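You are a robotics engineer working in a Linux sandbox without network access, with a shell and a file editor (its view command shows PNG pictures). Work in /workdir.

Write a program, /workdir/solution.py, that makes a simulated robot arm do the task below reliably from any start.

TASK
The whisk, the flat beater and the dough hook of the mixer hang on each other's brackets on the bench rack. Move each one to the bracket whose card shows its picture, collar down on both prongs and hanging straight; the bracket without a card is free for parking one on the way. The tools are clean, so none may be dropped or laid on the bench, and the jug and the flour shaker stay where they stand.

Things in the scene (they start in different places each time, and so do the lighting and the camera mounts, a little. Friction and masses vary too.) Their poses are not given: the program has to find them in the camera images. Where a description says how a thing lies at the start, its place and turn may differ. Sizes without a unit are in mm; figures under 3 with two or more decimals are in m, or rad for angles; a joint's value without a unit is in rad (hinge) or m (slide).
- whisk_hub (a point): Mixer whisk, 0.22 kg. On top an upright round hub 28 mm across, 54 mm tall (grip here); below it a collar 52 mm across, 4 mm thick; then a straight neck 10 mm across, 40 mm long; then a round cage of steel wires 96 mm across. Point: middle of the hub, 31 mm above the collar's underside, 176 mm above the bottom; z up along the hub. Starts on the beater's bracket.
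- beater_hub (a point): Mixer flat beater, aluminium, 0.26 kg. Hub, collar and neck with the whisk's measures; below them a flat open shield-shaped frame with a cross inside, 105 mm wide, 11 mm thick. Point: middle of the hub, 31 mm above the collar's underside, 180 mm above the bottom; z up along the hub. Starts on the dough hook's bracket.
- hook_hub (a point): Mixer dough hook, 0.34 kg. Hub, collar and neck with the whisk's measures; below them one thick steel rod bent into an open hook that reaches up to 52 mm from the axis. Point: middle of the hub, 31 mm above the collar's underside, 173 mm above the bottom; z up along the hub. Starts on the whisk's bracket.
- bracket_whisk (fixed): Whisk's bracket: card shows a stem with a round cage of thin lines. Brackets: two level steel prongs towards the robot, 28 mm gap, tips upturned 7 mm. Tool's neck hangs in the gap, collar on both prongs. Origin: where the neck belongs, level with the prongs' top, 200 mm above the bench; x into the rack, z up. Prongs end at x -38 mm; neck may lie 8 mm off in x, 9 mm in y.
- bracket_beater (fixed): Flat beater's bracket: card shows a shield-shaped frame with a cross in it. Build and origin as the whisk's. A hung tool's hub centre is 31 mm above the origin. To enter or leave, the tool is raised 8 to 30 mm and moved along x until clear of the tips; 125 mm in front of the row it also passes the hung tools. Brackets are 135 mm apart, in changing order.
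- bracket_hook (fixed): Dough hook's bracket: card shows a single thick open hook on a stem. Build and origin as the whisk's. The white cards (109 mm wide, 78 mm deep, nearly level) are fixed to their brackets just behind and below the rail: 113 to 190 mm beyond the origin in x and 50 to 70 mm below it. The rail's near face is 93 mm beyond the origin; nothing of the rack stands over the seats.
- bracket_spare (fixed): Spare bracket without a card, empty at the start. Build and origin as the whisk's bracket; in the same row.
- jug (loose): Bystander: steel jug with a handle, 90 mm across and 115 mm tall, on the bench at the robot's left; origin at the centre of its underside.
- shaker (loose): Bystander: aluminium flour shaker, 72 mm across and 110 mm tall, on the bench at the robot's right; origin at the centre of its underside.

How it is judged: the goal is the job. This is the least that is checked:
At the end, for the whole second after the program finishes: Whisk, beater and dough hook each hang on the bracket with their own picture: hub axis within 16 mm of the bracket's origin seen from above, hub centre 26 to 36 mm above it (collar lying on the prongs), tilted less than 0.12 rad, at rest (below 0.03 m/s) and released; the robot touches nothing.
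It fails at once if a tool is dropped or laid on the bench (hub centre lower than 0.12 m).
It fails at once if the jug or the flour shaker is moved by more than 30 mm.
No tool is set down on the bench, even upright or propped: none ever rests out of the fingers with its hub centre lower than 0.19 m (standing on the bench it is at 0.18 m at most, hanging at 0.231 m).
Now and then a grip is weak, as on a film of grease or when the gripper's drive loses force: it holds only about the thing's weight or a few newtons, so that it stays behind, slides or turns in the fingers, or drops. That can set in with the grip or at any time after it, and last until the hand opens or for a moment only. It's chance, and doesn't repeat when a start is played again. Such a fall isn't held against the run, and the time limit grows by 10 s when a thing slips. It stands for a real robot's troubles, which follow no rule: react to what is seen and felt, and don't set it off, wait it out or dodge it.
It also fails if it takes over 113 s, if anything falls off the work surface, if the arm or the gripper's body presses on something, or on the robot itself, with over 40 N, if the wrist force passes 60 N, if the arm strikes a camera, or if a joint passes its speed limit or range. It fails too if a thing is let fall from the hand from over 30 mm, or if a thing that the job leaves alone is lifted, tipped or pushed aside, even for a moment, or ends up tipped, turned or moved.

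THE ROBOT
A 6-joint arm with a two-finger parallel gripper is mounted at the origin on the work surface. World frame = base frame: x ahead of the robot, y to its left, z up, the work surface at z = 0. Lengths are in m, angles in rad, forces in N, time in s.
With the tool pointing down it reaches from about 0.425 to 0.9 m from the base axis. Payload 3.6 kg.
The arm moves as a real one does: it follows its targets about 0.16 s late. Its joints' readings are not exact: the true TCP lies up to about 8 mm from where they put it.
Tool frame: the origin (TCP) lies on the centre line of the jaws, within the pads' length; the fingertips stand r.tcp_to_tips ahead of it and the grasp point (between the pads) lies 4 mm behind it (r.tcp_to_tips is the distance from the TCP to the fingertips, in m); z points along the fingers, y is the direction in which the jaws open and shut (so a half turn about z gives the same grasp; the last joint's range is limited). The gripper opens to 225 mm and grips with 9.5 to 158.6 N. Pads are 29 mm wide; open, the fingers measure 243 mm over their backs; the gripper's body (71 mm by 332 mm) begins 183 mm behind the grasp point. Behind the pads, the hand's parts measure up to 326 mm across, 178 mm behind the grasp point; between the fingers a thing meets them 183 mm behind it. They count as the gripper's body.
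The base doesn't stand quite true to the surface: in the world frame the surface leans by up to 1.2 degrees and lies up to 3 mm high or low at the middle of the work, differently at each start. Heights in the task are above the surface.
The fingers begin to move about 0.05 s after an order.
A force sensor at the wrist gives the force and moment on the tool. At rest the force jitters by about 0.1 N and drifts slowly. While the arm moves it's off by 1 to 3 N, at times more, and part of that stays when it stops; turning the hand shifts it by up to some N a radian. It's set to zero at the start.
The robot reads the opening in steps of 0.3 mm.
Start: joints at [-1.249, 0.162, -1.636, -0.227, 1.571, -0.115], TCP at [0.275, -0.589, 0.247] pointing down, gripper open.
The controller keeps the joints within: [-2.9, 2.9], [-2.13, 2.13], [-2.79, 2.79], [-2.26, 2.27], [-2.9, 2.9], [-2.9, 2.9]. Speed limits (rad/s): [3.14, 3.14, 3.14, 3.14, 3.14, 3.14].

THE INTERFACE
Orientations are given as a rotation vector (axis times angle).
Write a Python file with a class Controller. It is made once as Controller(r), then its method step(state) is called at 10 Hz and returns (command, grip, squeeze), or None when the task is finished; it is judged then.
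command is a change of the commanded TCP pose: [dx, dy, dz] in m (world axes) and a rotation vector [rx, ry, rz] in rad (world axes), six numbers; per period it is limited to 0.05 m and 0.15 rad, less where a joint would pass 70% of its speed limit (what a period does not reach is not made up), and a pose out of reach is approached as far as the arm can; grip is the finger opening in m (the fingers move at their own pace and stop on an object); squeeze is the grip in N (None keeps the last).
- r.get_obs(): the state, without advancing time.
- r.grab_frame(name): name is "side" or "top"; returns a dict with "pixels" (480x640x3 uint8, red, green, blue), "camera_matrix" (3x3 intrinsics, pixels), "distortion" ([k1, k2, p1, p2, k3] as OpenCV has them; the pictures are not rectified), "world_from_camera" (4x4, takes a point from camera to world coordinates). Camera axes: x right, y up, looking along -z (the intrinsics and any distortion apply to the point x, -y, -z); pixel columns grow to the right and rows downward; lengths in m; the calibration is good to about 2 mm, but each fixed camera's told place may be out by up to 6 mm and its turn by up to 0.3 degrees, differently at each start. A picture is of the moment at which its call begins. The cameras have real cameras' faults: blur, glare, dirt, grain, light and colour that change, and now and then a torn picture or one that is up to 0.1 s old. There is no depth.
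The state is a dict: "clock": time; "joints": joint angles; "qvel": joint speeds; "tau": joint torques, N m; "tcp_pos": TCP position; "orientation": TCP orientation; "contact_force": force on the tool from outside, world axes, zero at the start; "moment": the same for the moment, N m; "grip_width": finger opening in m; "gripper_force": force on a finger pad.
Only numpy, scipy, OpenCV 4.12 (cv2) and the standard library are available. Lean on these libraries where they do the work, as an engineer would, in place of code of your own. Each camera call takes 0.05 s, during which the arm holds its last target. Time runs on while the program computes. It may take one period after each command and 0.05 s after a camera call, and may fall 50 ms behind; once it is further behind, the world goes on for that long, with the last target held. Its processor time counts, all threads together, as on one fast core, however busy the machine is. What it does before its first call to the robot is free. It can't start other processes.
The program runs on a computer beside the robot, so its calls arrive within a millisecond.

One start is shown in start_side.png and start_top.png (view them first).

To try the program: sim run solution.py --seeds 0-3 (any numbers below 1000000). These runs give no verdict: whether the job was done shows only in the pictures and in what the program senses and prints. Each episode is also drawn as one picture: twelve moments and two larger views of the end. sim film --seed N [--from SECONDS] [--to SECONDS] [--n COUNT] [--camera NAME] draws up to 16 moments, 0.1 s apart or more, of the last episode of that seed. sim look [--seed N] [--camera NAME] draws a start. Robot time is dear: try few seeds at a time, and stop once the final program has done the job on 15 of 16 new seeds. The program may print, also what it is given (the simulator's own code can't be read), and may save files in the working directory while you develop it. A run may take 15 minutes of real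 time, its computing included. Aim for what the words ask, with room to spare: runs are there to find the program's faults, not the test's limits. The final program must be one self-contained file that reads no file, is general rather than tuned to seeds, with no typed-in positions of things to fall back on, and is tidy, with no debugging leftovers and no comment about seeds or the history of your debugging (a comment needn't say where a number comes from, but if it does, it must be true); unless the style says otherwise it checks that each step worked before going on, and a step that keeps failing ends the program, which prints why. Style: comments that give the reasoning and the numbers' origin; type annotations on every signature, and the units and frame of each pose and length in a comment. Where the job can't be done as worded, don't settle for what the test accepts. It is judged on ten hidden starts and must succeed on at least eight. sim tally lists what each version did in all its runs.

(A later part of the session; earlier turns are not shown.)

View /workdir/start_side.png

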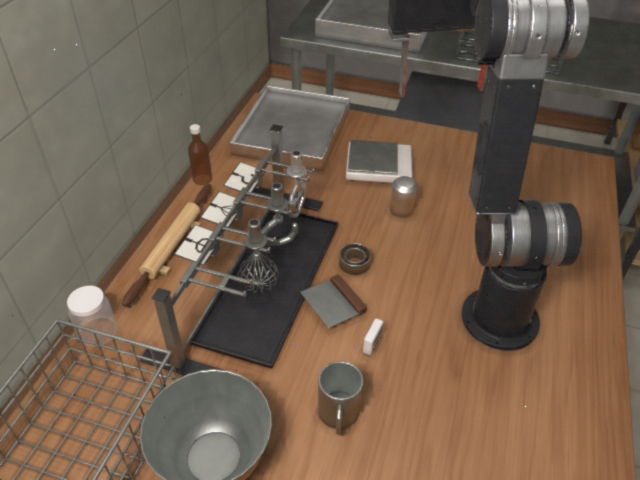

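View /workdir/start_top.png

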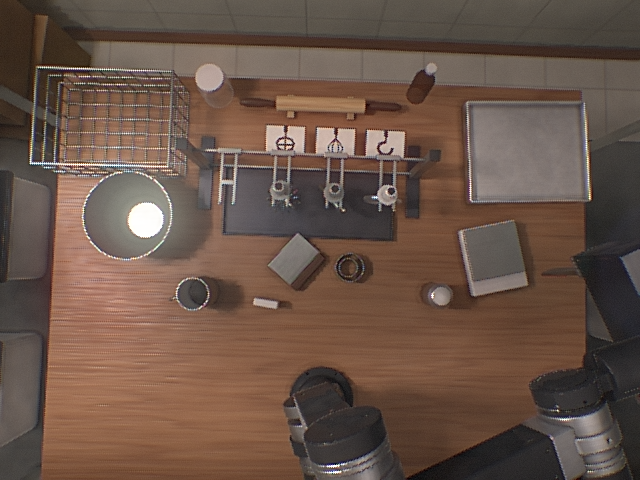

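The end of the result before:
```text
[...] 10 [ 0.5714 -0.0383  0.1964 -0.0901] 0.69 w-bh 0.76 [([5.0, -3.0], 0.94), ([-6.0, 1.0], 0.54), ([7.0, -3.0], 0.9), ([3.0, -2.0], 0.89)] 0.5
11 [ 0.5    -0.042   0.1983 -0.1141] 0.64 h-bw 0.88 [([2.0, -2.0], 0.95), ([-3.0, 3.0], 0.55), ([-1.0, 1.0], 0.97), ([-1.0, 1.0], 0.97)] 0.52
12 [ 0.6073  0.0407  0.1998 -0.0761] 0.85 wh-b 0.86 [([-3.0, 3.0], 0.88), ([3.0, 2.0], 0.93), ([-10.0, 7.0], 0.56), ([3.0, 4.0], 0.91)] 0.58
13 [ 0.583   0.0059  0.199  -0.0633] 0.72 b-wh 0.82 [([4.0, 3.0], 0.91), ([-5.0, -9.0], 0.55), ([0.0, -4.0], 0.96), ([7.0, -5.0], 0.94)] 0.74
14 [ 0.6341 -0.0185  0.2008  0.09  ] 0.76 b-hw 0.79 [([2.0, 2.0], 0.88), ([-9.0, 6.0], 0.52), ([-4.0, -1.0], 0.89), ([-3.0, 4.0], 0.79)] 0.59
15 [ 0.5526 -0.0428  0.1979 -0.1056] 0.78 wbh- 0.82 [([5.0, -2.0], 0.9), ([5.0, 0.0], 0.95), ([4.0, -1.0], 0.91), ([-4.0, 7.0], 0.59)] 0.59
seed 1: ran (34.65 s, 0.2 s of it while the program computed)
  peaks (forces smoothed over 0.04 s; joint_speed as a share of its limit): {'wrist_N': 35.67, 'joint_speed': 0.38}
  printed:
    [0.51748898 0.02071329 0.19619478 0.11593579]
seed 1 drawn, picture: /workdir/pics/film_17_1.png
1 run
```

```bash
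cd /workdir; cat > a1.py <<'E'
import pickle,sys,numpy as np,cv2
from scipy.spatial.transform import Rotation
np.set_printoptions(suppress=True,linewidth=200,precision=2)
log,p,sp,pics=pickle.load(open(sys.argv[1],'rb'))
R=Rotation.from_rotvec([0,0,p[3]]).as_matrix()
for i,l in enumerate(log):
    if l['tag'] in('pinch','touch') or i%5==0: print(round(l['clock'],1),l['tag'],(l['cmd']-p[:3])@R*1e3,(l['tcp_pos']-l['cmd'])@R*1e3,l['contact_force']@R,l['moment']@R,round(l['grip_width']*1e3,1),round(l['gripper_force'],1),l['joints'] if l['tag']=='reach' else '')
cv2.imwrite('z_top.png',np.vstack([np.hstack([pics[i][k]['pixels'][...,::-1] for i in (1,2,5)]) for k in (2,3)]))
E
python3 a1.py data/e_517.pkl
```

View /workdir/z_top.png

```text
0.0  [-311.46 -577.28   49.83] [0. 0. 0.] [0. 0. 0.] [0.01 0.01 0.  ] 224.8 0.0 
0.8 go [-311.46 -577.28  124.83] [ -0.01   0.06 -24.68] [-0.09 -0.11  0.16] [ 0.01 -0.02  0.  ] 169.9 0.0 
1.4 go [-305.15 -569.69  168.82] [-6.04 -6.9  -1.63] [-0.7  -1.68  2.93] [-0.2   0.1  -0.01] 102.4 0.0 
1.9 go [-239.92 -491.2   158.39] [-24.16 -29.2    4.78] [-0.18 -0.45  1.99] [-0.11  0.09 -0.01] 90.1 0.0 
2.4 go [-133.57 -363.22  141.37] [-31.79 -38.89   6.24] [0.24 0.51 0.82] [-0.01  0.04  0.01] 90.1 0.0 
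2.9 go [ -38.04 -248.27  126.09] [-24.66 -29.14   6.88] [ 1.6   0.92 -0.27] [ 0.08 -0.05  0.02] 90.1 0.0 
3.4 go [   0.  -202.5  120. ] [-6.59 -4.26  0.76] [ 0.81  1.34 -0.32] [ 0.14 -0.08  0.01] 90.1 0.0 
4.0 go [   0.  -202.5  118.6] [-0.15 -0.46  1.73] [ 0.13  0.75 -0.22] [-0.01  0.07  0.04] 90.1 0.0 
4.5 go [   0.   -202.5    75.78] [ 0.75 -0.95 18.19] [0.08 0.64 0.87] [0.   0.06 0.02] 90.1 0.0 
5.0 go [   0.   -202.5    13.18] [ 0.56 -0.81 17.64] [-0.05  0.2  -0.21] [-0.01  0.05  0.01] 90.1 0.0 
5.5 go [   0.  -202.5   -8. ] [ 0.04 -0.48  1.73] [ 0.28  0.52 -0.44] [-0.01  0.03  0.01] 90.1 0.0 
6.0 pinch [   0.  -202.5   -8. ] [ 0.18 -0.22  0.59] [0.19 0.74 0.21] [-0.02  0.05  0.01] 90.1 0.0 
6.0 pinch [   0.  -202.5   -8. ] [ 0.16 -0.24  0.58] [0.43 1.07 0.33] [ 0.01  0.03 -0.01] 86.9 0.0 
6.2 pinch [   0.  -202.5   -8. ] [ 0.16 -0.22  0.57] [0.34 0.94 0.32] [0.01 0.02 0.02] 75.5 0.0 
6.2 pinch [   0.  -202.5   -8. ] [ 0.15 -0.22  0.55] [0.4 1.  0.4] [ 0.    0.03 -0.  ] 62.1 0.0 
6.3 pinch [   0.  -202.5   -8. ] [ 0.16 -0.21  0.56] [0.39 0.76 0.14] [0.01 0.05 0.  ] 48.6 0.0 
6.5 pinch [   0.  -202.5   -8. ] [0.23 0.02 0.5 ] [-6.47  4.03  7.86] [ 1.36  2.41 -0.01] 42.0 10.8 
6.5 pinch [   0.  -202.5   -8. ] [0.22 0.02 0.5 ] [-6.06  3.96  7.01] [ 1.12  2.27 -0.02] 42.0 10.0 
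6.7 pinch [   0.  -202.5   -8. ] [0.22 0.03 0.49] [-6.2   4.03  6.98] [1.12 2.26 0.  ] 42.0 10.0 
6.8 pinch [   0.  -202.5   -8. ] [0.22 0.03 0.49] [-6.12  4.06  7.05] [ 1.11  2.27 -0.03] 42.0 10.0 
6.8 pinch [   0.  -202.5   -8. ] [0.23 0.02 0.5 ] [-6.14  3.94  7.1 ] [1.11 2.26 0.  ] 42.0 10.0 
7.0 pinch [   0.  -202.5   -8. ] [0.23 0.01 0.5 ] [-6.08  4.02  6.9 ] [ 1.12  2.25 -0.  ] 42.0 10.0 
7.0 pinch [   0.  -202.5   -8. ] [0.23 0.03 0.5 ] [-6.15  3.8   6.88] [1.11 2.26 0.  ] 42.0 10.0 
7.2 pinch [   0.  -202.5   -8. ] [0.21 0.01 0.49] [-6.12  3.88  7.12] [ 1.11  2.26 -0.02] 42.0 10.0 
7.2 pinch [   0.  -202.5   -8. ] [0.23 0.02 0.5 ] [-6.3   3.95  7.07] [ 1.11  2.26 -0.01] 42.0 10.0 
7.3 pinch [   0.  -202.5   -8. ] [0.23 0.02 0.5 ] [-6.24  3.77  6.96] [1.12 2.28 0.  ] 42.0 10.0 
7.5 pinch [   0.  -202.5   -8. ] [0.22 0.01 0.49] [-6.02  3.85  6.97] [ 1.1   2.26 -0.  ] 42.0 10.0 
7.5 pinch [   0.  -202.5   -8. ] [0.25 0.02 0.51] [1.26 0.04 1.  ] [-0.08 -0.1   0.02] 44.9 0.0 
7.7 pinch [   0.  -202.5   -8. ] [0.24 0.03 0.49] [0.15 0.34 0.63] [-0.04  0.07  0.03] 56.6 0.0 
7.8 pinch [   0.  -202.5   -8. ] [0.23 0.02 0.48] [0.21 0.16 0.7 ] [-0.03  0.06  0.01] 69.8 0.0 
7.8 pinch [   0.  -202.5   -8. ] [0.24 0.02 0.49] [0.17 0.47 0.56] [-0.03  0.06  0.02] 83.2 0.0 
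8.0 pinch [   0.  -202.5   -8. ] [0.24 0.02 0.48] [0.37 0.6  0.39] [-0.02  0.05  0.  ] 89.2 0.0 
8.1 pinch [   0.  -202.5   -8. ] [0.24 0.03 0.49] [0.36 0.79 0.44] [-0.02  0.05  0.01] 89.8 0.0 
8.6 go [  24.35 -202.5    22.85] [ -9.     0.19 -11.8 ] [0.4  0.96 0.61] [-0.03  0.02  0.01] 90.1 0.0 
9.1 go [  30.  -202.5   30. ] [0.08 0.03 0.26] [0.37 0.66 0.19] [-0.01  0.05  0.02] 90.1 0.0 
9.6 go [  30.  -202.5   30. ] [ 0.06 -0.29  0.5 ] [0.53 1.01 0.17] [-0.02  0.04  0.01] 48.6 0.0 
10.1 touch [  30.  -202.5   29.2] [ 0.07 -0.31  1.31] [0.24 0.84 0.37] [-0.01  0.04  0.01] 24.9 0.0 
10.2 touch [  30.  -202.5   28.4] [ 0.07 -0.3   2.1 ] [0.28 0.74 0.22] [0.   0.06 0.03] 24.9 0.0 
10.2 touch [  30.  -202.5   27.6] [ 0.03 -0.27  2.43] [ 0.29  0.66 -0.04] [-0.    0.05  0.01] 24.9 0.0 
10.3 touch [  30.  -202.5   26.8] [ 0.1  -0.32  2.84] [-0.08  0.74 -0.6 ] [0.03 0.08 0.01] 24.9 0.0 
10.4 touch [  30.  -202.5   26. ] [ 1.4  -1.09  4.2 ] [0.83 0.56 1.7 ] [-0.06 -0.01  0.03] 24.9 0.0 
10.6 touch [  30.  -202.5   25.2] [ 1.11 -0.93  3.55] [0.43 0.58 0.11] [0.   0.05 0.02] 24.9 0.0 
10.7 touch [  30.  -202.5   24.4] [ 0.62 -0.62  2.68] [0.39 0.67 0.16] [0.   0.05 0.01] 24.9 0.0 
10.8 touch [  30.  -202.5   23.6] [ 0.35 -0.47  2.23] [0.48 0.79 0.22] [-0.    0.05  0.01] 24.9 0.0 
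10.8 touch [  30.  -202.5   22.8] [ 0.22 -0.38  1.98] [0.28 0.91 0.42] [-0.01  0.04  0.02] 24.9 0.0 
10.9 touch [  30.  -202.5   22. ] [ 0.14 -0.35  1.84] [0.54 0.84 0.43] [-0.01  0.04  0.02] 24.9 0.0 
11.1 touch [  30.  -202.5   21.2] [ 0.1  -0.32  1.76] [0.31 0.82 0.41] [-0.01  0.04  0.  ] 24.9 0.0 
11.2 touch [  30.  -202.5   20.4] [ 0.09 -0.31  1.72] [0.44 0.66 0.04] [-0.02  0.05  0.02] 24.9 0.0 
11.2 touch [  30.  -202.5   19.6] [ 0.07 -0.3   1.68] [0.43 0.65 0.42] [-0.02  0.05  0.02] 24.9 0.0 
11.3 touch [  30.  -202.5   18.8] [ 0.08 -0.29  1.68] [0.57 0.72 0.15] [-0.01  0.03  0.02] 24.9 0.0 
11.4 touch [  30.  -202.5   18. ] [ 0.06 -0.3   1.67] [0.49 0.49 0.26] [-0.02  0.04  0.01] 24.9 0.0 
11.6 touch [  30.  -202.5   17.2] [ 0.07 -0.29  1.67] [0.49 0.63 0.5 ] [-0.02  0.06  0.01] 24.9 0.0 
11.7 touch [  30.  -202.5   16.4] [ 0.06 -0.29  1.67] [0.39 0.54 0.27] [-0.02  0.05  0.03] 24.9 0.0 
11.8 touch [  30.  -202.5   15.6] [ 0.07 -0.3   1.67] [0.51 0.71 0.32] [-0.    0.04  0.01] 24.9 0.0 
11.8 touch [  30.  -202.5   14.8] [ 0.07 -0.3   1.67] [0.26 0.47 0.52] [-0.02  0.04  0.01] 24.9 0.0 
11.9 touch [  30.  -202.5   14. ] [ 0.07 -0.29  1.67] [0.3  0.45 0.43] [-0.02  0.06  0.01] 24.9 0.0 
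12.1 touch [  30.  -202.5   13.2] [ 0.07 -0.31  1.69] [0.35 0.49 0.36] [-0.    0.04  0.  ] 24.9 0.0 
12.2 touch [  30.  -202.5   12.4] [ 0.07 -0.3   1.69] [0.33 0.67 0.18] [-0.01  0.05  0.01] 24.9 0.0 
12.2 touch [  30.  -202.5   11.6] [ 0.06 -0.3   1.67] [0.49 0.79 0.38] [-0.02  0.06  0.01] 24.9 0.0 
12.3 touch [  30.  -202.5   10.8] [ 0.07 -0.29  1.68] [0.51 0.44 0.37] [-0.    0.04  0.02] 24.9 0.0 
12.4 touch [  30.  -202.5   10. ] [ 0.07 -0.3   1.67] [0.36 0.57 0.64] [-0.01  0.04  0.01] 24.9 0.0 
12.6 touch [  30.  -202.5    9.2] [ 0.06 -0.28  1.66] [0.4  0.71 0.65] [-0.02  0.04  0.02] 24.9 0.0 
12.7 touch [  30.  -202.5    8.4] [ 0.08 -0.29  1.67] [0.38 0.86 0.72] [-0.01  0.04  0.02] 24.9 0.0 
12.8 touch [  30.  -202.5    7.6] [ 0.07 -0.3   1.68] [0.07 0.58 0.54] [-0.02  0.04  0.  ] 24.9 0.0 
12.8 touch [  30.  -202.5    6.8] [ 0.06 -0.3   1.67] [0.52 0.87 0.51] [-0.02  0.05  0.01] 24.9 0.0 
12.9 touch [  30.  -202.5    6. ] [ 0.09 -0.32  1.73] [-2.02  2.17  6.74] [0.56 0.96 0.04] 24.9 3.4 
13.1 touch [  30.  -202.5    6. ] [ 0.2  -0.39  1.64] [-13.59   8.31  22.  ] [3.03 5.19 0.15] 25.2 10.7 
13.2 touch [  30.  -202.5    6. ] [ 0.22 -0.42  1.63] [-17.49  10.08  27.08] [3.74 6.62 0.2 ] 25.2 13.2 
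13.2 touch [  30.  -202.5    6. ] [ 0.23 -0.42  1.62] [-18.31  10.53  28.3 ] [3.92 6.95 0.21] 25.2 13.8 
13.3 touch [  30.  -202.5    6. ] [ 0.24 -0.42  1.62] [-18.45  10.77  28.62] [3.97 7.04 0.22] 25.2 13.9 
13.4 touch [  30.  -202.5    6. ] [ 0.23 -0.42  1.6 ] [-18.56  10.45  28.57] [3.97 7.07 0.22] 25.2 13.9 
13.6 touch [  30.  -202.5    6. ] [ 0.23 -0.42  1.61] [-18.58  10.63  28.54] [3.98 7.06 0.21] 25.2 13.9 
14.1 go [  30.   -202.5    40.84] [ -1.6    0.68 -21.19] [ 0.55  0.14 -0.2 ] [-0.05  0.02  0.01] 24.9 0.0 
14.6 go [  30.  -202.5   93.7] [ -0.05  -0.25 -15.01] [0.27 0.9  0.38] [-0.01  0.04  0.02] 24.9 0.0 
15.1 go [  30.  -202.5  100. ] [-0.05 -0.24  0.09] [0.15 0.88 0.24] [-0.01  0.05  0.02] 24.9 0.0 
15.6 go [  35.56 -175.71  100.  ] [ -1.43 -17.06   3.79] [-0.27 -0.33  0.07] [-0.12  0.1  -0.  ] 44.9 0.0 
16.1 go [ 55.14 -81.29 100.  ] [ -4.05 -33.87   4.44] [-0.17  0.02 -0.34] [-0.07  0.09  0.01] 44.9 0.0 
16.6 go [ 79.54  36.35 100.  ] [ -8.01 -34.44   3.52] [-0.46  1.17 -0.58] [0.   0.08 0.02] 44.9 0.0 
17.1 go [ 96.84 119.75 100.  ] [ -5.42 -19.58   3.66] [0.   2.   0.09] [0.07 0.05 0.01] 44.9 0.0 
17.6 go [100.   135.    93.81] [-1.02 -0.78  6.29] [-0.28  1.43 -0.11] [ 0.    0.05 -0.  ] 44.9 0.0 
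18.1 go [100.   135.    39.49] [ 0.49 -0.38 19.66] [0.   1.41 0.6 ] [-0.05  0.05  0.02] 44.9 0.0 
18.6 go [100.   135.    -6.43] [ 0.21 -0.39  9.21] [-0.54  1.19 -0.22] [-0.05  0.03  0.02] 44.9 0.0 
19.1 go [100. 135.  -8.] [ 0.18 -0.39  0.7 ] [-0.17  1.23  0.23] [-0.06  0.04  0.  ] 44.9 0.0 
19.2 pinch [100. 135.  -8.] [ 0.13 -0.39  0.6 ] [-0.25  0.81  0.58] [-0.04  0.03 -0.  ] 44.9 0.0 
19.4 pinch [100. 135.  -8.] [ 0.11 -0.4   0.58] [-0.35  1.14 -0.05] [-0.04  0.03  0.01] 42.0 0.0 
19.4 pinch [100. 135.  -8.] [ 0.09 -0.39  0.54] [-0.31  0.75  0.09] [-0.04  0.03  0.01] 30.3 0.0 
19.6 pinch [100. 135.  -8.] [ 0.1  -0.38  0.55] [-0.3   1.13 -0.03] [-0.03  0.01  0.01] 17.2 0.0 
19.6 pinch [100. 135.  -8.] [ 0.83 -0.37  0.64] [ 17.57  -0.21 -13.36] [-0.48 -6.32  0.03] 9.4 9.6 
19.8 pinch [100. 135.  -8.] [ 1.11 -0.37  0.64] [ 19.73  -0.63 -13.19] [-0.59 -6.85  0.  ] 8.9 10.0 
19.9 pinch [100. 135.  -8.] [ 1.14 -0.39  0.66] [ 19.83  -0.58 -12.87] [-0.62 -6.86  0.  ] 8.9 10.0 
19.9 pinch [100. 135.  -8.] [ 1.14 -0.38  0.65] [ 19.63  -0.52 -12.76] [-0.61 -6.81  0.  ] 8.9 10.0 
20.1 pinch [100. 135.  -8.] [ 1.13 -0.38  0.63] [ 19.65  -0.53 -12.86] [-0.61 -6.83 -0.  ] 8.9 10.0 
20.1 pinch [100. 135.  -8.] [ 1.15 -0.38  0.66] [ 19.54  -0.71 -12.94] [-0.61 -6.81  0.  ] 8.9 10.0 
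20.2 pinch [100. 135.  -8.] [ 1.13 -0.39  0.64] [ 19.79  -0.73 -12.81] [-0.6  -6.82  0.01] 8.9 10.0 
20.4 pinch [100. 135.  -8.] [ 1.14 -0.38  0.66] [ 19.79  -0.72 -12.84] [-0.6  -6.82  0.01] 8.9 10.0 
20.4 pinch [100. 135.  -8.] [ 1.15 -0.36  0.66] [ 19.78  -0.55 -12.91] [-0.61 -6.82  0.01] 8.9 10.0 
20.6 pinch [100. 135.  -8.] [ 1.05 -0.17  0.64] [-1.77  0.77  1.03] [-0.07  0.25  0.01] 11.7 0.0 
20.6 pinch [100. 135.  -8.] [1.04 0.08 0.64] [-0.21  1.    1.12] [-0.05  0.06  0.01] 23.5 0.0 
20.8 pinch [100. 135.  -8.] [1.02 0.11 0.63] [-0.26  0.85  0.89] [-0.05  0.06  0.04] 36.9 0.0 
20.9 pinch [100. 135.  -8.] [1.02 0.13 0.64] [-0.5   0.94  0.44] [-0.06  0.04  0.02] 44.0 0.0 
20.9 pinch [100. 135.  -8.] [1.02 0.14 0.64] [-0.47  0.78  0.27] [-0.06  0.06  0.02] 44.9 0.0 
21.1 go [100.   135.    -1.81] [-0.68  0.07 -6.64] [0.04 1.06 0.24] [-0.06 -0.01  0.  ] 44.9 0.0 
21.6 go [100.   135.    52.51] [ -0.69   0.08 -20.2 ] [-0.14  1.4   0.17] [-0.04  0.05  0.01] 44.9 0.0 
22.1 go [100.   135.    98.43] [-0.25  0.1  -9.29] [-0.21  1.27  0.95] [-0.06  0.04  0.01] 44.9 0.0 
22.6 go [100.    76.69 100.  ] [ 2.55 32.59  4.12] [0.36 2.72 2.54] [ 0.23 -0.09  0.02] 44.9 0.0 
23.1 go [100.   -76.69 100.  ] [ 0.22 44.34  4.42] [-1.02  0.36 -0.55] [-0.09  0.12  0.01] 44.9 0.0 
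23.6 go [ 100.   -135.     98.43] [-0.3   3.61  3.84] [-0.74 -0.64  0.75] [-0.26  0.02  0.01] 44.9 0.0 
24.1 go [ 100.   -135.     52.51] [ 0.65 -0.14 18.87] [-0.58  1.29  0.91] [-0.04  0.04  0.01] 44.9 0.0 
24.6 go [ 100.   -135.     -1.81] [ 0.37 -0.06 13.11] [-0.37  1.78 -0.74] [-0.03  0.02 -0.  ] 44.9 0.0 
25.1 go [ 100. -135.   -8.] [ 0.26 -0.14  0.78] [-0.26  1.04  0.38] [-0.03  0.03  0.01] 44.9 0.0 
25.4 pinch [ 100. -135.   -8.] [ 0.2  -0.11  0.6 ] [-0.17  1.06  0.39] [-0.05  0.02  0.02] 44.9 0.0 
25.6 pinch [ 100. -135.   -8.] [ 0.17 -0.1   0.57] [-0.4   0.92 -0.19] [-0.08  0.02  0.01] 42.0 0.0 
25.6 pinch [ 100. -135.   -8.] [ 0.17 -0.1   0.55] [-0.27  1.02  0.08] [-0.06  0.04  0.  ] 30.3 0.0 
25.8 pinch [ 100. -135.   -8.] [ 0.17 -0.11  0.54] [-0.34  1.04  0.08] [-0.07  0.02 -0.  ] 17.2 0.0 
25.9 pinch [ 100. -135.   -8.] [ 0.89 -0.14  0.63] [ 18.77   5.44 -10.91] [ 1.38 -6.53  0.05] 9.7 9.7 
25.9 pinch [ 100. -135.   -8.] [ 1.1  -0.14  0.63] [ 19.36   4.86 -10.42] [ 1.13 -6.76  0.04] 9.4 9.9 
26.1 pinch [ 100. -135.   -8.] [ 1.13 -0.14  0.62] [ 20.     4.69 -10.73] [ 1.21 -6.87  0.06] 9.2 10.0 
26.1 pinch [ 100. -135.   -8.] [ 1.13 -0.14  0.63] [ 19.9    4.77 -10.89] [ 1.2  -6.87  0.04] 9.2 10.0 
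26.2 pinch [ 100. -135.   -8.] [ 1.13 -0.15  0.62] [ 19.84   4.7  -10.87] [ 1.19 -6.85  0.05] 9.2 10.0 
26.4 pinch [ 100. -135.   -8.] [ 1.13 -0.15  0.64] [ 19.85   4.6  -10.62] [ 1.2  -6.85  0.04] 9.2 10.0 
26.4 pinch [ 100. -135.   -8.] [ 1.13 -0.15  0.63] [ 19.66   4.62 -10.68] [ 1.2  -6.85  0.05] 9.2 10.0 
26.6 pinch [ 100. -135.   -8.] [ 1.13 -0.13  0.62] [ 19.72   4.62 -10.66] [ 1.2  -6.85  0.04] 9.2 10.0 
26.6 pinch [ 100. -135.   -8.] [ 1.13 -0.15  0.63] [ 19.75   4.66 -10.58] [ 1.2  -6.85  0.04] 9.2 10.0 
26.8 pinch [ 100. -135.   -8.] [ 0.89 -0.56  0.61] [-1.82  1.8   0.51] [0.06 0.24 0.  ] 12.3 0.0 
26.9 pinch [ 100. -135.   -8.] [ 0.86 -0.66  0.61] [-0.15  1.2   1.07] [-0.02  0.04  0.03] 24.0 0.0 
26.9 pinch [ 100. -135.   -8.] [ 0.87 -0.67  0.62] [-0.1   1.35  0.81] [-0.01  0.04  0.02] 37.2 0.0 
27.1 pinch [ 100. -135.   -8.] [ 0.86 -0.67  0.6 ] [-0.39  1.17  0.54] [-0.02  0.05  0.01] 44.0 0.0 
27.1 pinch [ 100. -135.   -8.] [ 0.85 -0.67  0.6 ] [-0.43  0.98  0.23] [-0.02  0.02  0.01] 44.9 0.0 
27.2 go [ 100.   -135.     -6.43] [ 0.85 -0.66 -0.98] [-0.47  1.09  0.36] [-0.03  0.04  0.  ] 44.9 0.0 
27.8 go [ 100.   -135.     39.49] [ -0.7   -0.02 -19.47] [-0.62  1.37  0.47] [-0.05  0.01  0.02] 44.9 0.0 
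28.2 go [ 100.   -135.     93.81] [ -0.3   -0.19 -13.53] [-0.41  0.84  0.74] [-0.04  0.03  0.  ] 44.9 0.0 
28.8 reach [  90.06 -128.9   100.  ] [ 8.66 -5.87  4.  ] [1.13 0.42 3.06] [-0.13 -0.15  0.02] 44.9 0.0 [-0.28  0.11 -1.54 -0.09  1.57 -1.94]
29.2 reach [ 35.7  -95.54 100.  ] [ 18.43 -14.98   3.12] [-0.19  1.23 -0.38] [-0.08 -0.03  0.02] 44.9 0.0 [-0.27  0.   -1.66 -0.09  1.57 -1.63]
29.8 reach [-40.99 -48.48 100.  ] [ 25.13 -17.69   5.57] [0.29 1.06 0.75] [-0.    0.09  0.02] 44.9 0.0 [-0.24 -0.19 -1.83 -0.07  1.57 -1.08]
30.2 reach [-102.54  -10.72  100.  ] [ 17.56 -12.3    5.5 ] [-0.43  1.33  0.85] [0.02 0.16 0.01] 44.9 0.0 [-0.2  -0.38 -1.95 -0.01  1.57 -0.55]
30.8 reach [-120.    0.  100.] [ 2.82 -3.1   4.04] [-0.54  0.93  0.24] [0.03 0.13 0.02] 44.9 0.0 [-0.18 -0.47 -1.99  0.04  1.57 -0.3 ]
31.2 reach [-120.      0.     79.27] [-2.18  0.33 15.13] [-0.07  1.15  1.87] [-0.01  0.11  0.01] 44.9 0.0 [-0.17 -0.47 -2.01  0.03  1.57 -0.29]
31.8 reach [-120.    0.   40.] [-0.92  0.01  2.88] [ 0.3   0.48 -0.17] [-0.02  0.07  0.01] 44.9 0.0 [-0.17 -0.47 -2.17 -0.13  1.57 -0.29]
32.4 reach [-129.26    0.     40.  ] [ 7.55  0.25 -0.56] [ 0.74  0.55 -0.39] [-0.05 -0.01  0.03] 44.9 0.0 [-0.17 -0.47 -2.18 -0.14  1.57 -0.29]
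32.9 reach [-150.    0.   40.] [ 3.29 -0.18  0.61] [-0.19  0.53  0.59] [-0.02  0.12  0.02] 44.9 0.0 [-0.19 -0.54 -2.2  -0.1   1.57 -0.31]
```

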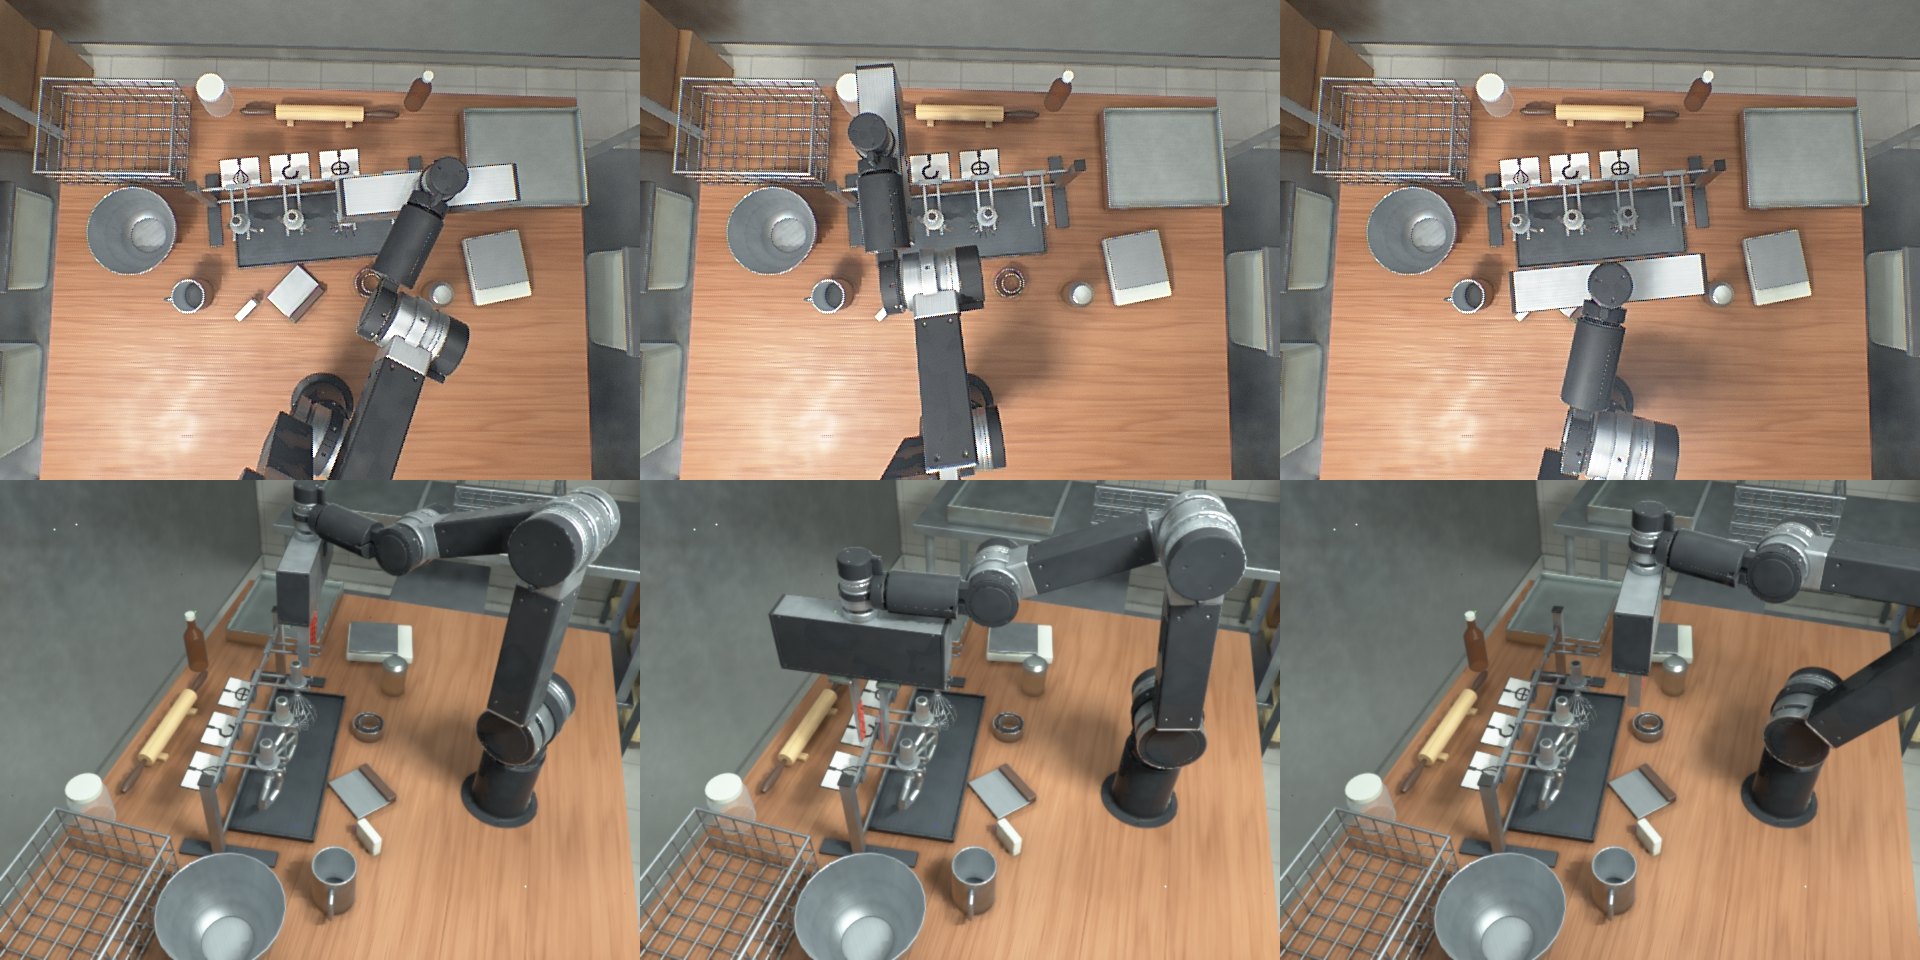

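```bash
cd /workdir; cat > part_head.py <<'E'
"""Hang the whisk, the flat beater and the dough hook on the brackets with their pictures.

1. The top camera finds the rack, reads the cards and finds the hubs.
2. Camera and arm can disagree by more than the 9 mm a neck has between the prongs, so the
   fingers then feel where the rack is in the arm's own coordinates.
3. The tools form a cycle of three: one is parked on the spare bracket, four moves in all.
   The wrist force checks every lift, carry and set-down.
4. The camera checks the result, and a tool that sits badly is hung again.

Units are m, rad, N and s unless a comment says otherwise. The world frame is the robot's
base frame. The rack frame has its origin in the middle of the row of bracket origins, level
with the prongs' top; x points into the rack, y to the robot's left, z up.
"""
E
cat > part_ctl.py <<'E'


# ---- Motion. Heights are those of the fingertips, in m in the rack frame. ----
PERIOD = 0.1
OVER_HUBS = HUB_TOP + 0.020  # the empty hand travels here
GRIP_HEIGHT = COLLAR_TOP + 0.005  # a deep grip leaves 49 mm of hub to slide before a drop
LIFT = 0.023  # high in the 8 to 30 mm allowed, since a slip can only lower the tool
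CLEAR_X = -0.070  # the collar (radius 26 mm) is in front of the prongs' tips
LANE_X = -0.122  # a carried tool passes the hung ones (each reaches 52 mm)
FEEL_Y = 0.135  # the rail is bare midway between the two outer brackets of each side
# Measured with the fingers:
PRONGS_WIDTH = 0.042  # over both prongs
RAIL_WIDTH = 0.008
RAIL_TOP = 0.0
OPEN = 0.060  # 16 mm of room on each side of a hub
LIGHT_SQUEEZE = 10.0  # the fingers give way before a contact gets hard
CARRY_SQUEEZE = 20.0
WEIGHT = {"whisk": 0.22 * 9.81, "beater": 0.26 * 9.81, "hook": 0.34 * 9.81}
TRIES = 4

# A routine yields one change of pose per period: translation (m) and rotation vector (rad),
# both in the world frame.
Routine = Generator[Array, None, Any]
Guard = Optional[Callable[[], bool]]


class Controller:
    """Runs the job as one generator, which step() advances by a period at a time."""

    def __init__(self, r: Any) -> None:
        self.robot = r
        self.state: dict[str, Any] = r.get_obs()
        self.target = np.array(self.state["tcp_pos"])  # commanded TCP (m, world frame)
        self.attitude = Rotation.from_rotvec(self.state["orientation"])  # commanded, world frame
        self.opening = OPEN
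        self.squeeze = LIGHT_SQUEEZE
        self.seen = np.zeros(4)  # rack pose as the camera has it (world frame; m and rad)
        self.origin = np.zeros(3)  # rack origin as the arm has it (m, world frame)
        self.axes = Rotation.identity()  # rack axes as the arm has them (world frame)
        self.cards: dict[int, str] = {}  # slot -> tool pictured
        self.tools: dict[int, str] = {}  # slot -> tool hanging there
        self.offsets: dict[int, Array] = {}  # slot -> hub from the origin (x, y; m, rack frame)
        self.job = self.run()

    def step(self, state: dict[str, Any]) -> Optional[tuple[Array, float, float]]:
        self.state = state
        try:
            return next(self.job), self.opening, self.squeeze
        except StopIteration:
            return None
        except Failure as failure:
            print(f"Stopped: {failure}")
            return None

    # ---- Sensing ----

    def in_rack(self, tcp: Array) -> Array:
        """The fingertips (m, rack frame) of the downward hand whose TCP is at tcp (m, world)."""
        return self.axes.inv().apply(tcp - self.origin) - [0, 0, self.robot.tcp_to_tips]

    def tips(self) -> Array:
        """Where the fingertips are (m, rack frame)."""
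        return self.in_rack(self.state["tcp_pos"])

    def force(self) -> Array:
        """Force on the hand (N, rack axes). Its zero wanders: only changes mean anything."""
        return self.axes.inv().apply(self.state["contact_force"])

    def mean_force(self, periods: int = 3) -> Routine:
        """Stand still and return the mean force (N, rack axes)."""
        readings = []
        for _ in range(periods):
            yield np.zeros(6)
            readings.append(self.force())
        return np.mean(readings, axis=0)

    def look(self) -> View:
        return View([self.robot.grab_frame("top") for _ in range(3)])

    # ---- Moving ----

    def wait(self, periods: int) -> Routine:
        for _ in range(periods):
            yield np.zeros(6)

    def command(self, point: Array, turn: Array = np.zeros(3)) -> Array:
        """The command that sends the fingertips to point (m, rack frame) and turns the hand
        by turn (rotation vector, rad, world frame)."""
        shift = self.axes.apply(point - self.in_rack(self.target))
        self.target = self.target + shift
        self.attitude = Rotation.from_rotvec(turn) * self.attitude
        return np.concatenate([shift, turn])

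    def move(self, legs: list[tuple[float, float, float, float]], yaw: Optional[float] = None,
             guard: Guard = None, ramp: int = 3) -> Routine:
        """Follow legs of (x, y, z in m in the rack frame, speed in m/s).

        yaw (rad about the rack's z; 0 has the jaws along the row) is reached at the end.
        Averaging over ramp periods rounds the corners and softens start and stop. If guard
        turns true, the hand goes back to where it then is and True is returned.
        """
        corners = np.vstack([self.in_rack(self.target), np.array(legs)[:, :3]])
        times = np.linalg.norm(np.diff(corners, axis=0), axis=1) / np.array(legs)[:, 3]
        turn = np.zeros(3)
        if yaw is not None:
            goal = self.axes * Rotation.from_euler("xz", [np.pi, yaw])
            turn = (goal * self.attitude.inv()).as_rotvec()
        periods = int(max(times.sum(), np.linalg.norm(turn) / 1.1) / PERIOD) + 1
        share = np.append(0, np.cumsum(times + 1e-9))
        progress = np.clip(np.arange(1 - ramp, periods + ramp) / periods, 0, 1)
        path = np.column_stack([np.interp(progress, share / share[-1], c) for c in corners.T])
        smooth = np.lib.stride_tricks.sliding_window_view(
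            np.column_stack([path, progress]), ramp, axis=0).mean(axis=-1)
        for before, after in zip(smooth, smooth[1:]):
            yield self.command(after[:3], turn * (after[3] - before[3]))
            if guard and guard():
                yield self.command(self.tips())
                return True
        for _ in range(2):  # the arm follows 0.16 s late
            yield np.zeros(6)
            if guard and guard():
                yield self.command(self.tips())
                return True
        return False

    def travel(self, legs: list[tuple[float, float, float, float]],
               yaw: Optional[float] = None) -> Routine:
        """A move (arguments as for move) through free space, checked for arrival."""
        start = self.force()
        if (yield from self.move(legs, yaw, lambda: np.linalg.norm(self.force() - start) > 12)):
            raise Failure("the hand ran into something")
        for _ in range(8):
            if np.linalg.norm(self.state["tcp_pos"] - self.target) < 0.002:
                return
            yield np.zeros(6)
        raise Failure("the arm does not reach its target")

    def reach(self, x: float, y: float, z: float, yaw: float = 0.0) -> Routine:
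        """Take the empty hand over the hubs and straight down to (x, y, z) (m, rack frame)."""
        x0, y0, z0 = self.in_rack(self.target)
        yield from self.move([(x0, y0, max(z0, OVER_HUBS), 0.15)])
        yield from self.travel([(x, y, OVER_HUBS, 0.35)], yaw)
        yield from self.travel([(x, y, z, 0.12)])

    def set_fingers(self, opening: float, squeeze: float = LIGHT_SQUEEZE) -> Routine:
        """Order an opening (m) and wait until the fingers have stopped."""
        self.opening, self.squeeze = opening, squeeze
        yield from self.wait(2)
        for _ in range(20):
            before = self.state["grip_width"]
            yield np.zeros(6)
            if abs(self.state["grip_width"] - before) < 0.001:
                return

    # ---- Finding the rack ----

    def survey(self) -> int:
        """Find the rack, the cards and the hubs with the camera; return the spare slot."""
        for _ in range(TRIES):
            view = self.look()
            pose = search_rack(view)
            spare = find_spare(view, pose)
            pose, contrast = fit_rack(view, pose, spare)
            slots = [k for k in range(4) if k != spare]
            cards, lead = read_cards(view, pose, slots)
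            hubs = {k: find_hub(view, pose, k) for k in slots}
            # About half of what clear pictures score.
            if contrast > 0.4 and lead > 0.3 and all(s > HUB_SCORE for _, s in hubs.values()):
                break
        else:
            raise Failure("the rack, its cards or its tools cannot be made out")
        self.seen, self.cards = pose, cards
        self.origin, self.axes = pose[:3].copy(), Rotation.from_rotvec([0, 0, pose[3]])
        self.tools = {k: STARTS_UNDER[card] for k, card in cards.items()}
        self.offsets = {k: offset for k, (offset, _) in hubs.items()}
        return spare

    def pinch(self, axis: int, width: float) -> Routine:
        """Middle (m, along a rack axis) of the fixed part of known width between the jaws.

        The jaws close together and stall when the first one touches. The spare opening is
        then twice the part's distance from the middle, and the force tells the side.
        """
        opening = self.opening
        zero = yield from self.mean_force(1)
        yield from self.set_fingers(0.0)
        slack = (self.state["grip_width"] - width) / 2
        if slack < -0.002:
            raise Failure("the fingers miss the rack where the camera saw it")
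        middle = self.tips()[axis] + slack * np.sign((self.force() - zero)[axis])
        self.note('pinch',axis,self.state['grip_width'],self.force()-zero,middle)
        self.opening = opening
        yield from self.wait(3)
        return middle

    def feel_rail(self, y: float) -> Routine:
        """Top middle of the rail (m, rack frame) at y, with the jaws across the rail."""
        x = yield from self.pinch(0, RAIL_WIDTH)
        yield from self.travel([(x, y, RAIL_TOP + 0.016, 0.1)])
        yield from self.set_fingers(0.0)
        zero = yield from self.mean_force(1)
        # Slowly: the arm is stiff, about 25 N per mm.
        if not (yield from self.move([(x, y, RAIL_TOP - 0.018, 0.006)],
                                     guard=lambda: self.force()[2] - zero[2] > 2.5)):
            raise Failure("the fingertips do not meet the rail")
        z = self.in_rack(self.target)[2]
        self.note('touch',x,y,z)
        yield from self.move([(x, y, z + 0.025, 0.1)])
        self.opening = OPEN
        return np.array([x, y, z])

    def register(self, spare: int) -> Routine:
        """Correct the rack frame by touch: two places on the rail give x, z, the row's
        direction and its slope; the spare bracket's prongs give y."""
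        depth = -0.022  # below the rail even if it is 15 mm lower than seen; above the cards
        x, y, z = self.in_rack(self.target)
        yield from self.move([(x, y, OVER_HUBS + 0.06, 0.25)])  # above the rack's posts
        yield from self.travel([(RAIL_X, -FEEL_Y, OVER_HUBS + 0.06, 0.4)], np.pi / 2)
        yield from self.travel([(RAIL_X, -FEEL_Y, depth, 0.15)])
        right = yield from self.feel_rail(-FEEL_Y)
        self.origin += self.axes.apply(right - [RAIL_X, -FEEL_Y, RAIL_TOP])
        yield from self.travel([(RAIL_X, FEEL_Y, 0.03, 0.3)])
        yield from self.travel([(RAIL_X, FEEL_Y, depth, 0.12)])
        left = yield from self.feel_rail(FEEL_Y)
        dx, _, dz = left - [RAIL_X, FEEL_Y, RAIL_TOP]
        rail_middle = self.origin + self.axes.apply([RAIL_X + dx / 2, 0, RAIL_TOP + dz / 2])
        self.axes = self.axes * Rotation.from_rotvec(np.array([dz, 0, -dx]) / (2 * FEEL_Y))
        self.origin = rail_middle - self.axes.apply([RAIL_X, 0, RAIL_TOP])
        self.opening = PRONGS_WIDTH + 0.046
        yield from self.reach(0.0, SLOT_Y[spare], -0.014)
        y = yield from self.pinch(1, PRONGS_WIDTH)
        self.origin += self.axes.apply([0, y - SLOT_Y[spare], 0])

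    # ---- Handling the tools ----

    def pick(self, slot: int) -> Routine:
        tool = self.tools[slot]
        x, y = self.offsets[slot] + [0, SLOT_Y[slot]]
        yield from self.reach(x, y, GRIP_HEIGHT)
        self.empty = yield from self.mean_force()
        self.tag='close'
        yield from self.set_fingers(0.0, CARRY_SQUEEZE)
        self.tag='lift'
        yield from self.move([(x, y, GRIP_HEIGHT + LIFT, 0.05)])
        f = yield from self.mean_force()
        self.note(tool,self.state['grip_width'],f-self.empty)

    def carry(self, a: int, b: int) -> Routine:
        z = GRIP_HEIGHT + LIFT
        ya, yb = SLOT_Y[a], SLOT_Y[b]
        side = np.sign(yb - ya) * 0.05
        self.tag='out'
        yield from self.move([(CLEAR_X, ya, z, 0.06), (LANE_X, ya + side, z, 0.12),
                              (LANE_X, yb - side, z, 0.2), (CLEAR_X - 0.01, yb, z, 0.1)])
        f = yield from self.mean_force()
        self.tag='in'
        yield from self.move([(-0.03, yb, z, 0.03), (0, yb, z, 0.05)])
        self.tag='down'
        self.squeeze = LIGHT_SQUEEZE
        f = yield from self.mean_force(2)
        yield from self.move([(0, yb, GRIP_HEIGHT - 0.004, 0.015)])
        self.tag='open'
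        yield from self.set_fingers(OPEN)
        self.tag=''
        self.tools[b] = self.tools.pop(a)
        self.offsets[b] = np.zeros(2)

    def run(self) -> Routine:
        spare = self.survey()
        yield from self.register(spare)
        self.note('registered',self.origin-self.seen[:3],self.axes.as_rotvec()-[0,0,self.seen[3]])
        while self.tools != self.cards:
            free = next(k for k in range(4) if k not in self.tools)
            if free == spare:
                a = min(self.tools, key=lambda k: abs(k - spare))
            else:
                a = next(k for k, t in self.tools.items() if t == self.cards[free])
            yield from self.pick(a)
            yield from self.carry(a, free)
        y = self.tips()[1]
        yield from self.travel([(0, y, OVER_HUBS, 0.15)])
        yield from self.travel([(-0.17, np.sign(y) * 0.2, OVER_HUBS, 0.3)])
        v = self.look()
        self.note([find_hub(v, self.seen, k) for k in range(4)])
HUB_SCORE=0.7
E
cat > wrap.py <<'E'

import pickle as _p
_Base=Controller
np.set_printoptions(suppress=True,precision=4,linewidth=200)
class Controller(_Base):
    tag=''
    def note(s,*a): print('%.1f'%s.state['clock'],*a)
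    def step(s,st):
        if not hasattr(s,'log'): s.log=[]
        out=_Base.step(s,st)
        g=s.job; names=[]
        while g is not None and getattr(g,'gi_frame',None): names.append(g.gi_code.co_name); g=g.gi_yieldfrom
        s.log.append((st['clock'],'/'.join(names[1:])+' '+s.tag,s.tips(),s.force(),st['moment'],st['grip_width'],st['gripper_force']))
        if out is None:
            f='/workdir/data/r_%d_%d.pkl'%(round(s.seen[0]*1000),round(s.seen[1]*1000)); _p.dump(s.log,open(f,'wb')); print(f)
        return out
E
cat > show.py <<'E'
import pickle,sys,numpy as np
L=pickle.load(open(sys.argv[1],'rb')); a,b=float(sys.argv[2]),float(sys.argv[3])
f=lambda v,n=1:' '.join('%7.*f'%(n,x) for x in v)
for t,tag,p,F,M,w,g in L:
    if a<=t<=b: print('%.1f'%t,f(p*1e3),'|',f(F),'|',f(M,2),'| %.1f %.1f'%(w*1e3,g),tag)
E
cat part_head.py part_vision.py part_ctl.py wrap.py > dev.py; sim run dev.py --seeds 0-2
```

```text
seed 0: ran (89.38 s, 0.17 s of it while the program computed)
  peaks (forces smoothed over 0.04 s; joint_speed as a share of its limit): {'wrist_N': 28.85, 'joint_speed': 0.27}
  printed:
    6.6 pinch 0 0.009152 [-19.7617   1.7993  16.7436] 0.09943090578041844
    12.4 touch 0.09943090578041844 -0.135 -0.0044294066313591215
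    16.2 pinch 0 0.014872 [-20.4875  -4.1307  16.9825] 0.09655505375551031
    20.8 touch 0.09655505375551031 0.135 0.002896509941515281
    26.4 pinch 1 0.046332000000000005 [-16.3302  19.9211  12.1053] -0.06030274477657444
    26.7 registered [-0.0016  0.0062 -0.0029] [ 0.0107 -0.0006  0.0128]
    32.1 hook 0.027456 [ 0.0329 -0.054  -4.2737]
    46.5 whisk 0.027456 [ 0.0545  0.1561 -2.6681]
    60.7 beater 0.027456 [ 0.1341 -0.1621 -2.379 ]
    76.7 hook 0.027456 [-0.2186  0.0679 -4.1324]
    87.9 [(array([0.002, 0.008]), 0.9089015126228333), (array([0.   , 0.008]), 0.9268237948417664), (array([-0.008,  0.008]), 0.5588070750236511), (array([ 0.005, -0.003]), 0.8672656416893005)]
    /workdir/data/r_608_-44.pkl
seed 1: ran (90.21 s, 0.21 s of it while the program computed)
  peaks (forces smoothed over 0.04 s; joint_speed as a share of its limit): {'wrist_N': 25.1, 'joint_speed': 0.24}
  printed:
    6.8 pinch 0 0.009152 [ 20.0272  -6.5204 -13.511 ] 0.10182730819542754
    12.5 touch 0.10182730819542754 -0.135 -0.003915554053692088
    16.3 pinch 0 0.006292000000000001 [ 9.0355 -0.3833 -6.1074] 0.09986445813540339
    21.3 touch 0.09986445813540339 0.135 0.00017184247477700608
    26.8 pinch 1 0.042042 [-6.7248  9.7953 10.0739] -0.20246685293837965
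    27.1 registered [ 0.0017  0.0002 -0.0038] [0.0006 0.     0.0005]
    32.4 whisk 0.027456 [-0.2256 -0.1674 -1.9239]
    47.2 beater 0.027456 [-0.051   0.0069 -2.4878]
    61.7 hook 0.027456 [-0.0705  0.0005 -3.5676]
    76.2 whisk 0.027456 [ 0.0199  0.0973 -1.9383]
    88.8 [(array([0.003, 0.009]), 0.9587500095367432), (array([-0.001,  0.009]), 0.9780738353729248), (array([-0.001,  0.009]), 0.9680909514427185), (array([-0.003,  0.007]), 0.590487003326416)]
    /workdir/data/r_517_21.pkl
seed 2: ran (89.34 s, 0.14 s of it while the program computed)
  peaks (forces smoothed over 0.04 s; joint_speed as a share of its limit): {'wrist_N': 28.11, 'joint_speed': 0.23}
  printed:
    6.6 pinch 0 0.013156000000000001 [-19.8058   1.4484  17.2807] 0.09734953534831894
    13.0 touch 0.09734953534831894 -0.135 -0.007834178678296909
    16.8 pinch 0 0.013442 [-19.8232  -5.2664  17.4545] 0.09725466446711802
    21.2 touch 0.09725466446711802 0.135 0.0038741850008653447
    26.7 pinch 1 0.043186 [-15.8972  20.2053  11.0261] -0.19750153456987518
    27.0 registered [-0.0036  0.0044 -0.0058] [ 0.0143 -0.0007  0.0102]
    32.4 hook 0.027456 [-0.071  -0.0147 -3.6249]
    46.7 whisk 0.027456 [ 0.0778 -0.0458 -2.7727]
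    61.1 beater 0.027456 [-0.064   0.0289 -2.2694]
    75.4 hook 0.027456 [ 0.176  -0.0182 -3.4567]
    87.9 [(array([0.006, 0.001]), 0.9089370369911194), (array([ 0.002, -0.001]), 0.9349325299263), (array([ 0.002, -0.002]), 0.914074718952179), (array([-0.01 ,  0.012]), 0.5489089488983154)]
    /workdir/data/r_605_7.pkl
seed 0 drawn, picture: /workdir/pics/film_20_0.png
seed 1 drawn, picture: /workdir/pics/film_20_1.png
seed 2 drawn, picture: /workdir/pics/film_20_2.png
3 run
```

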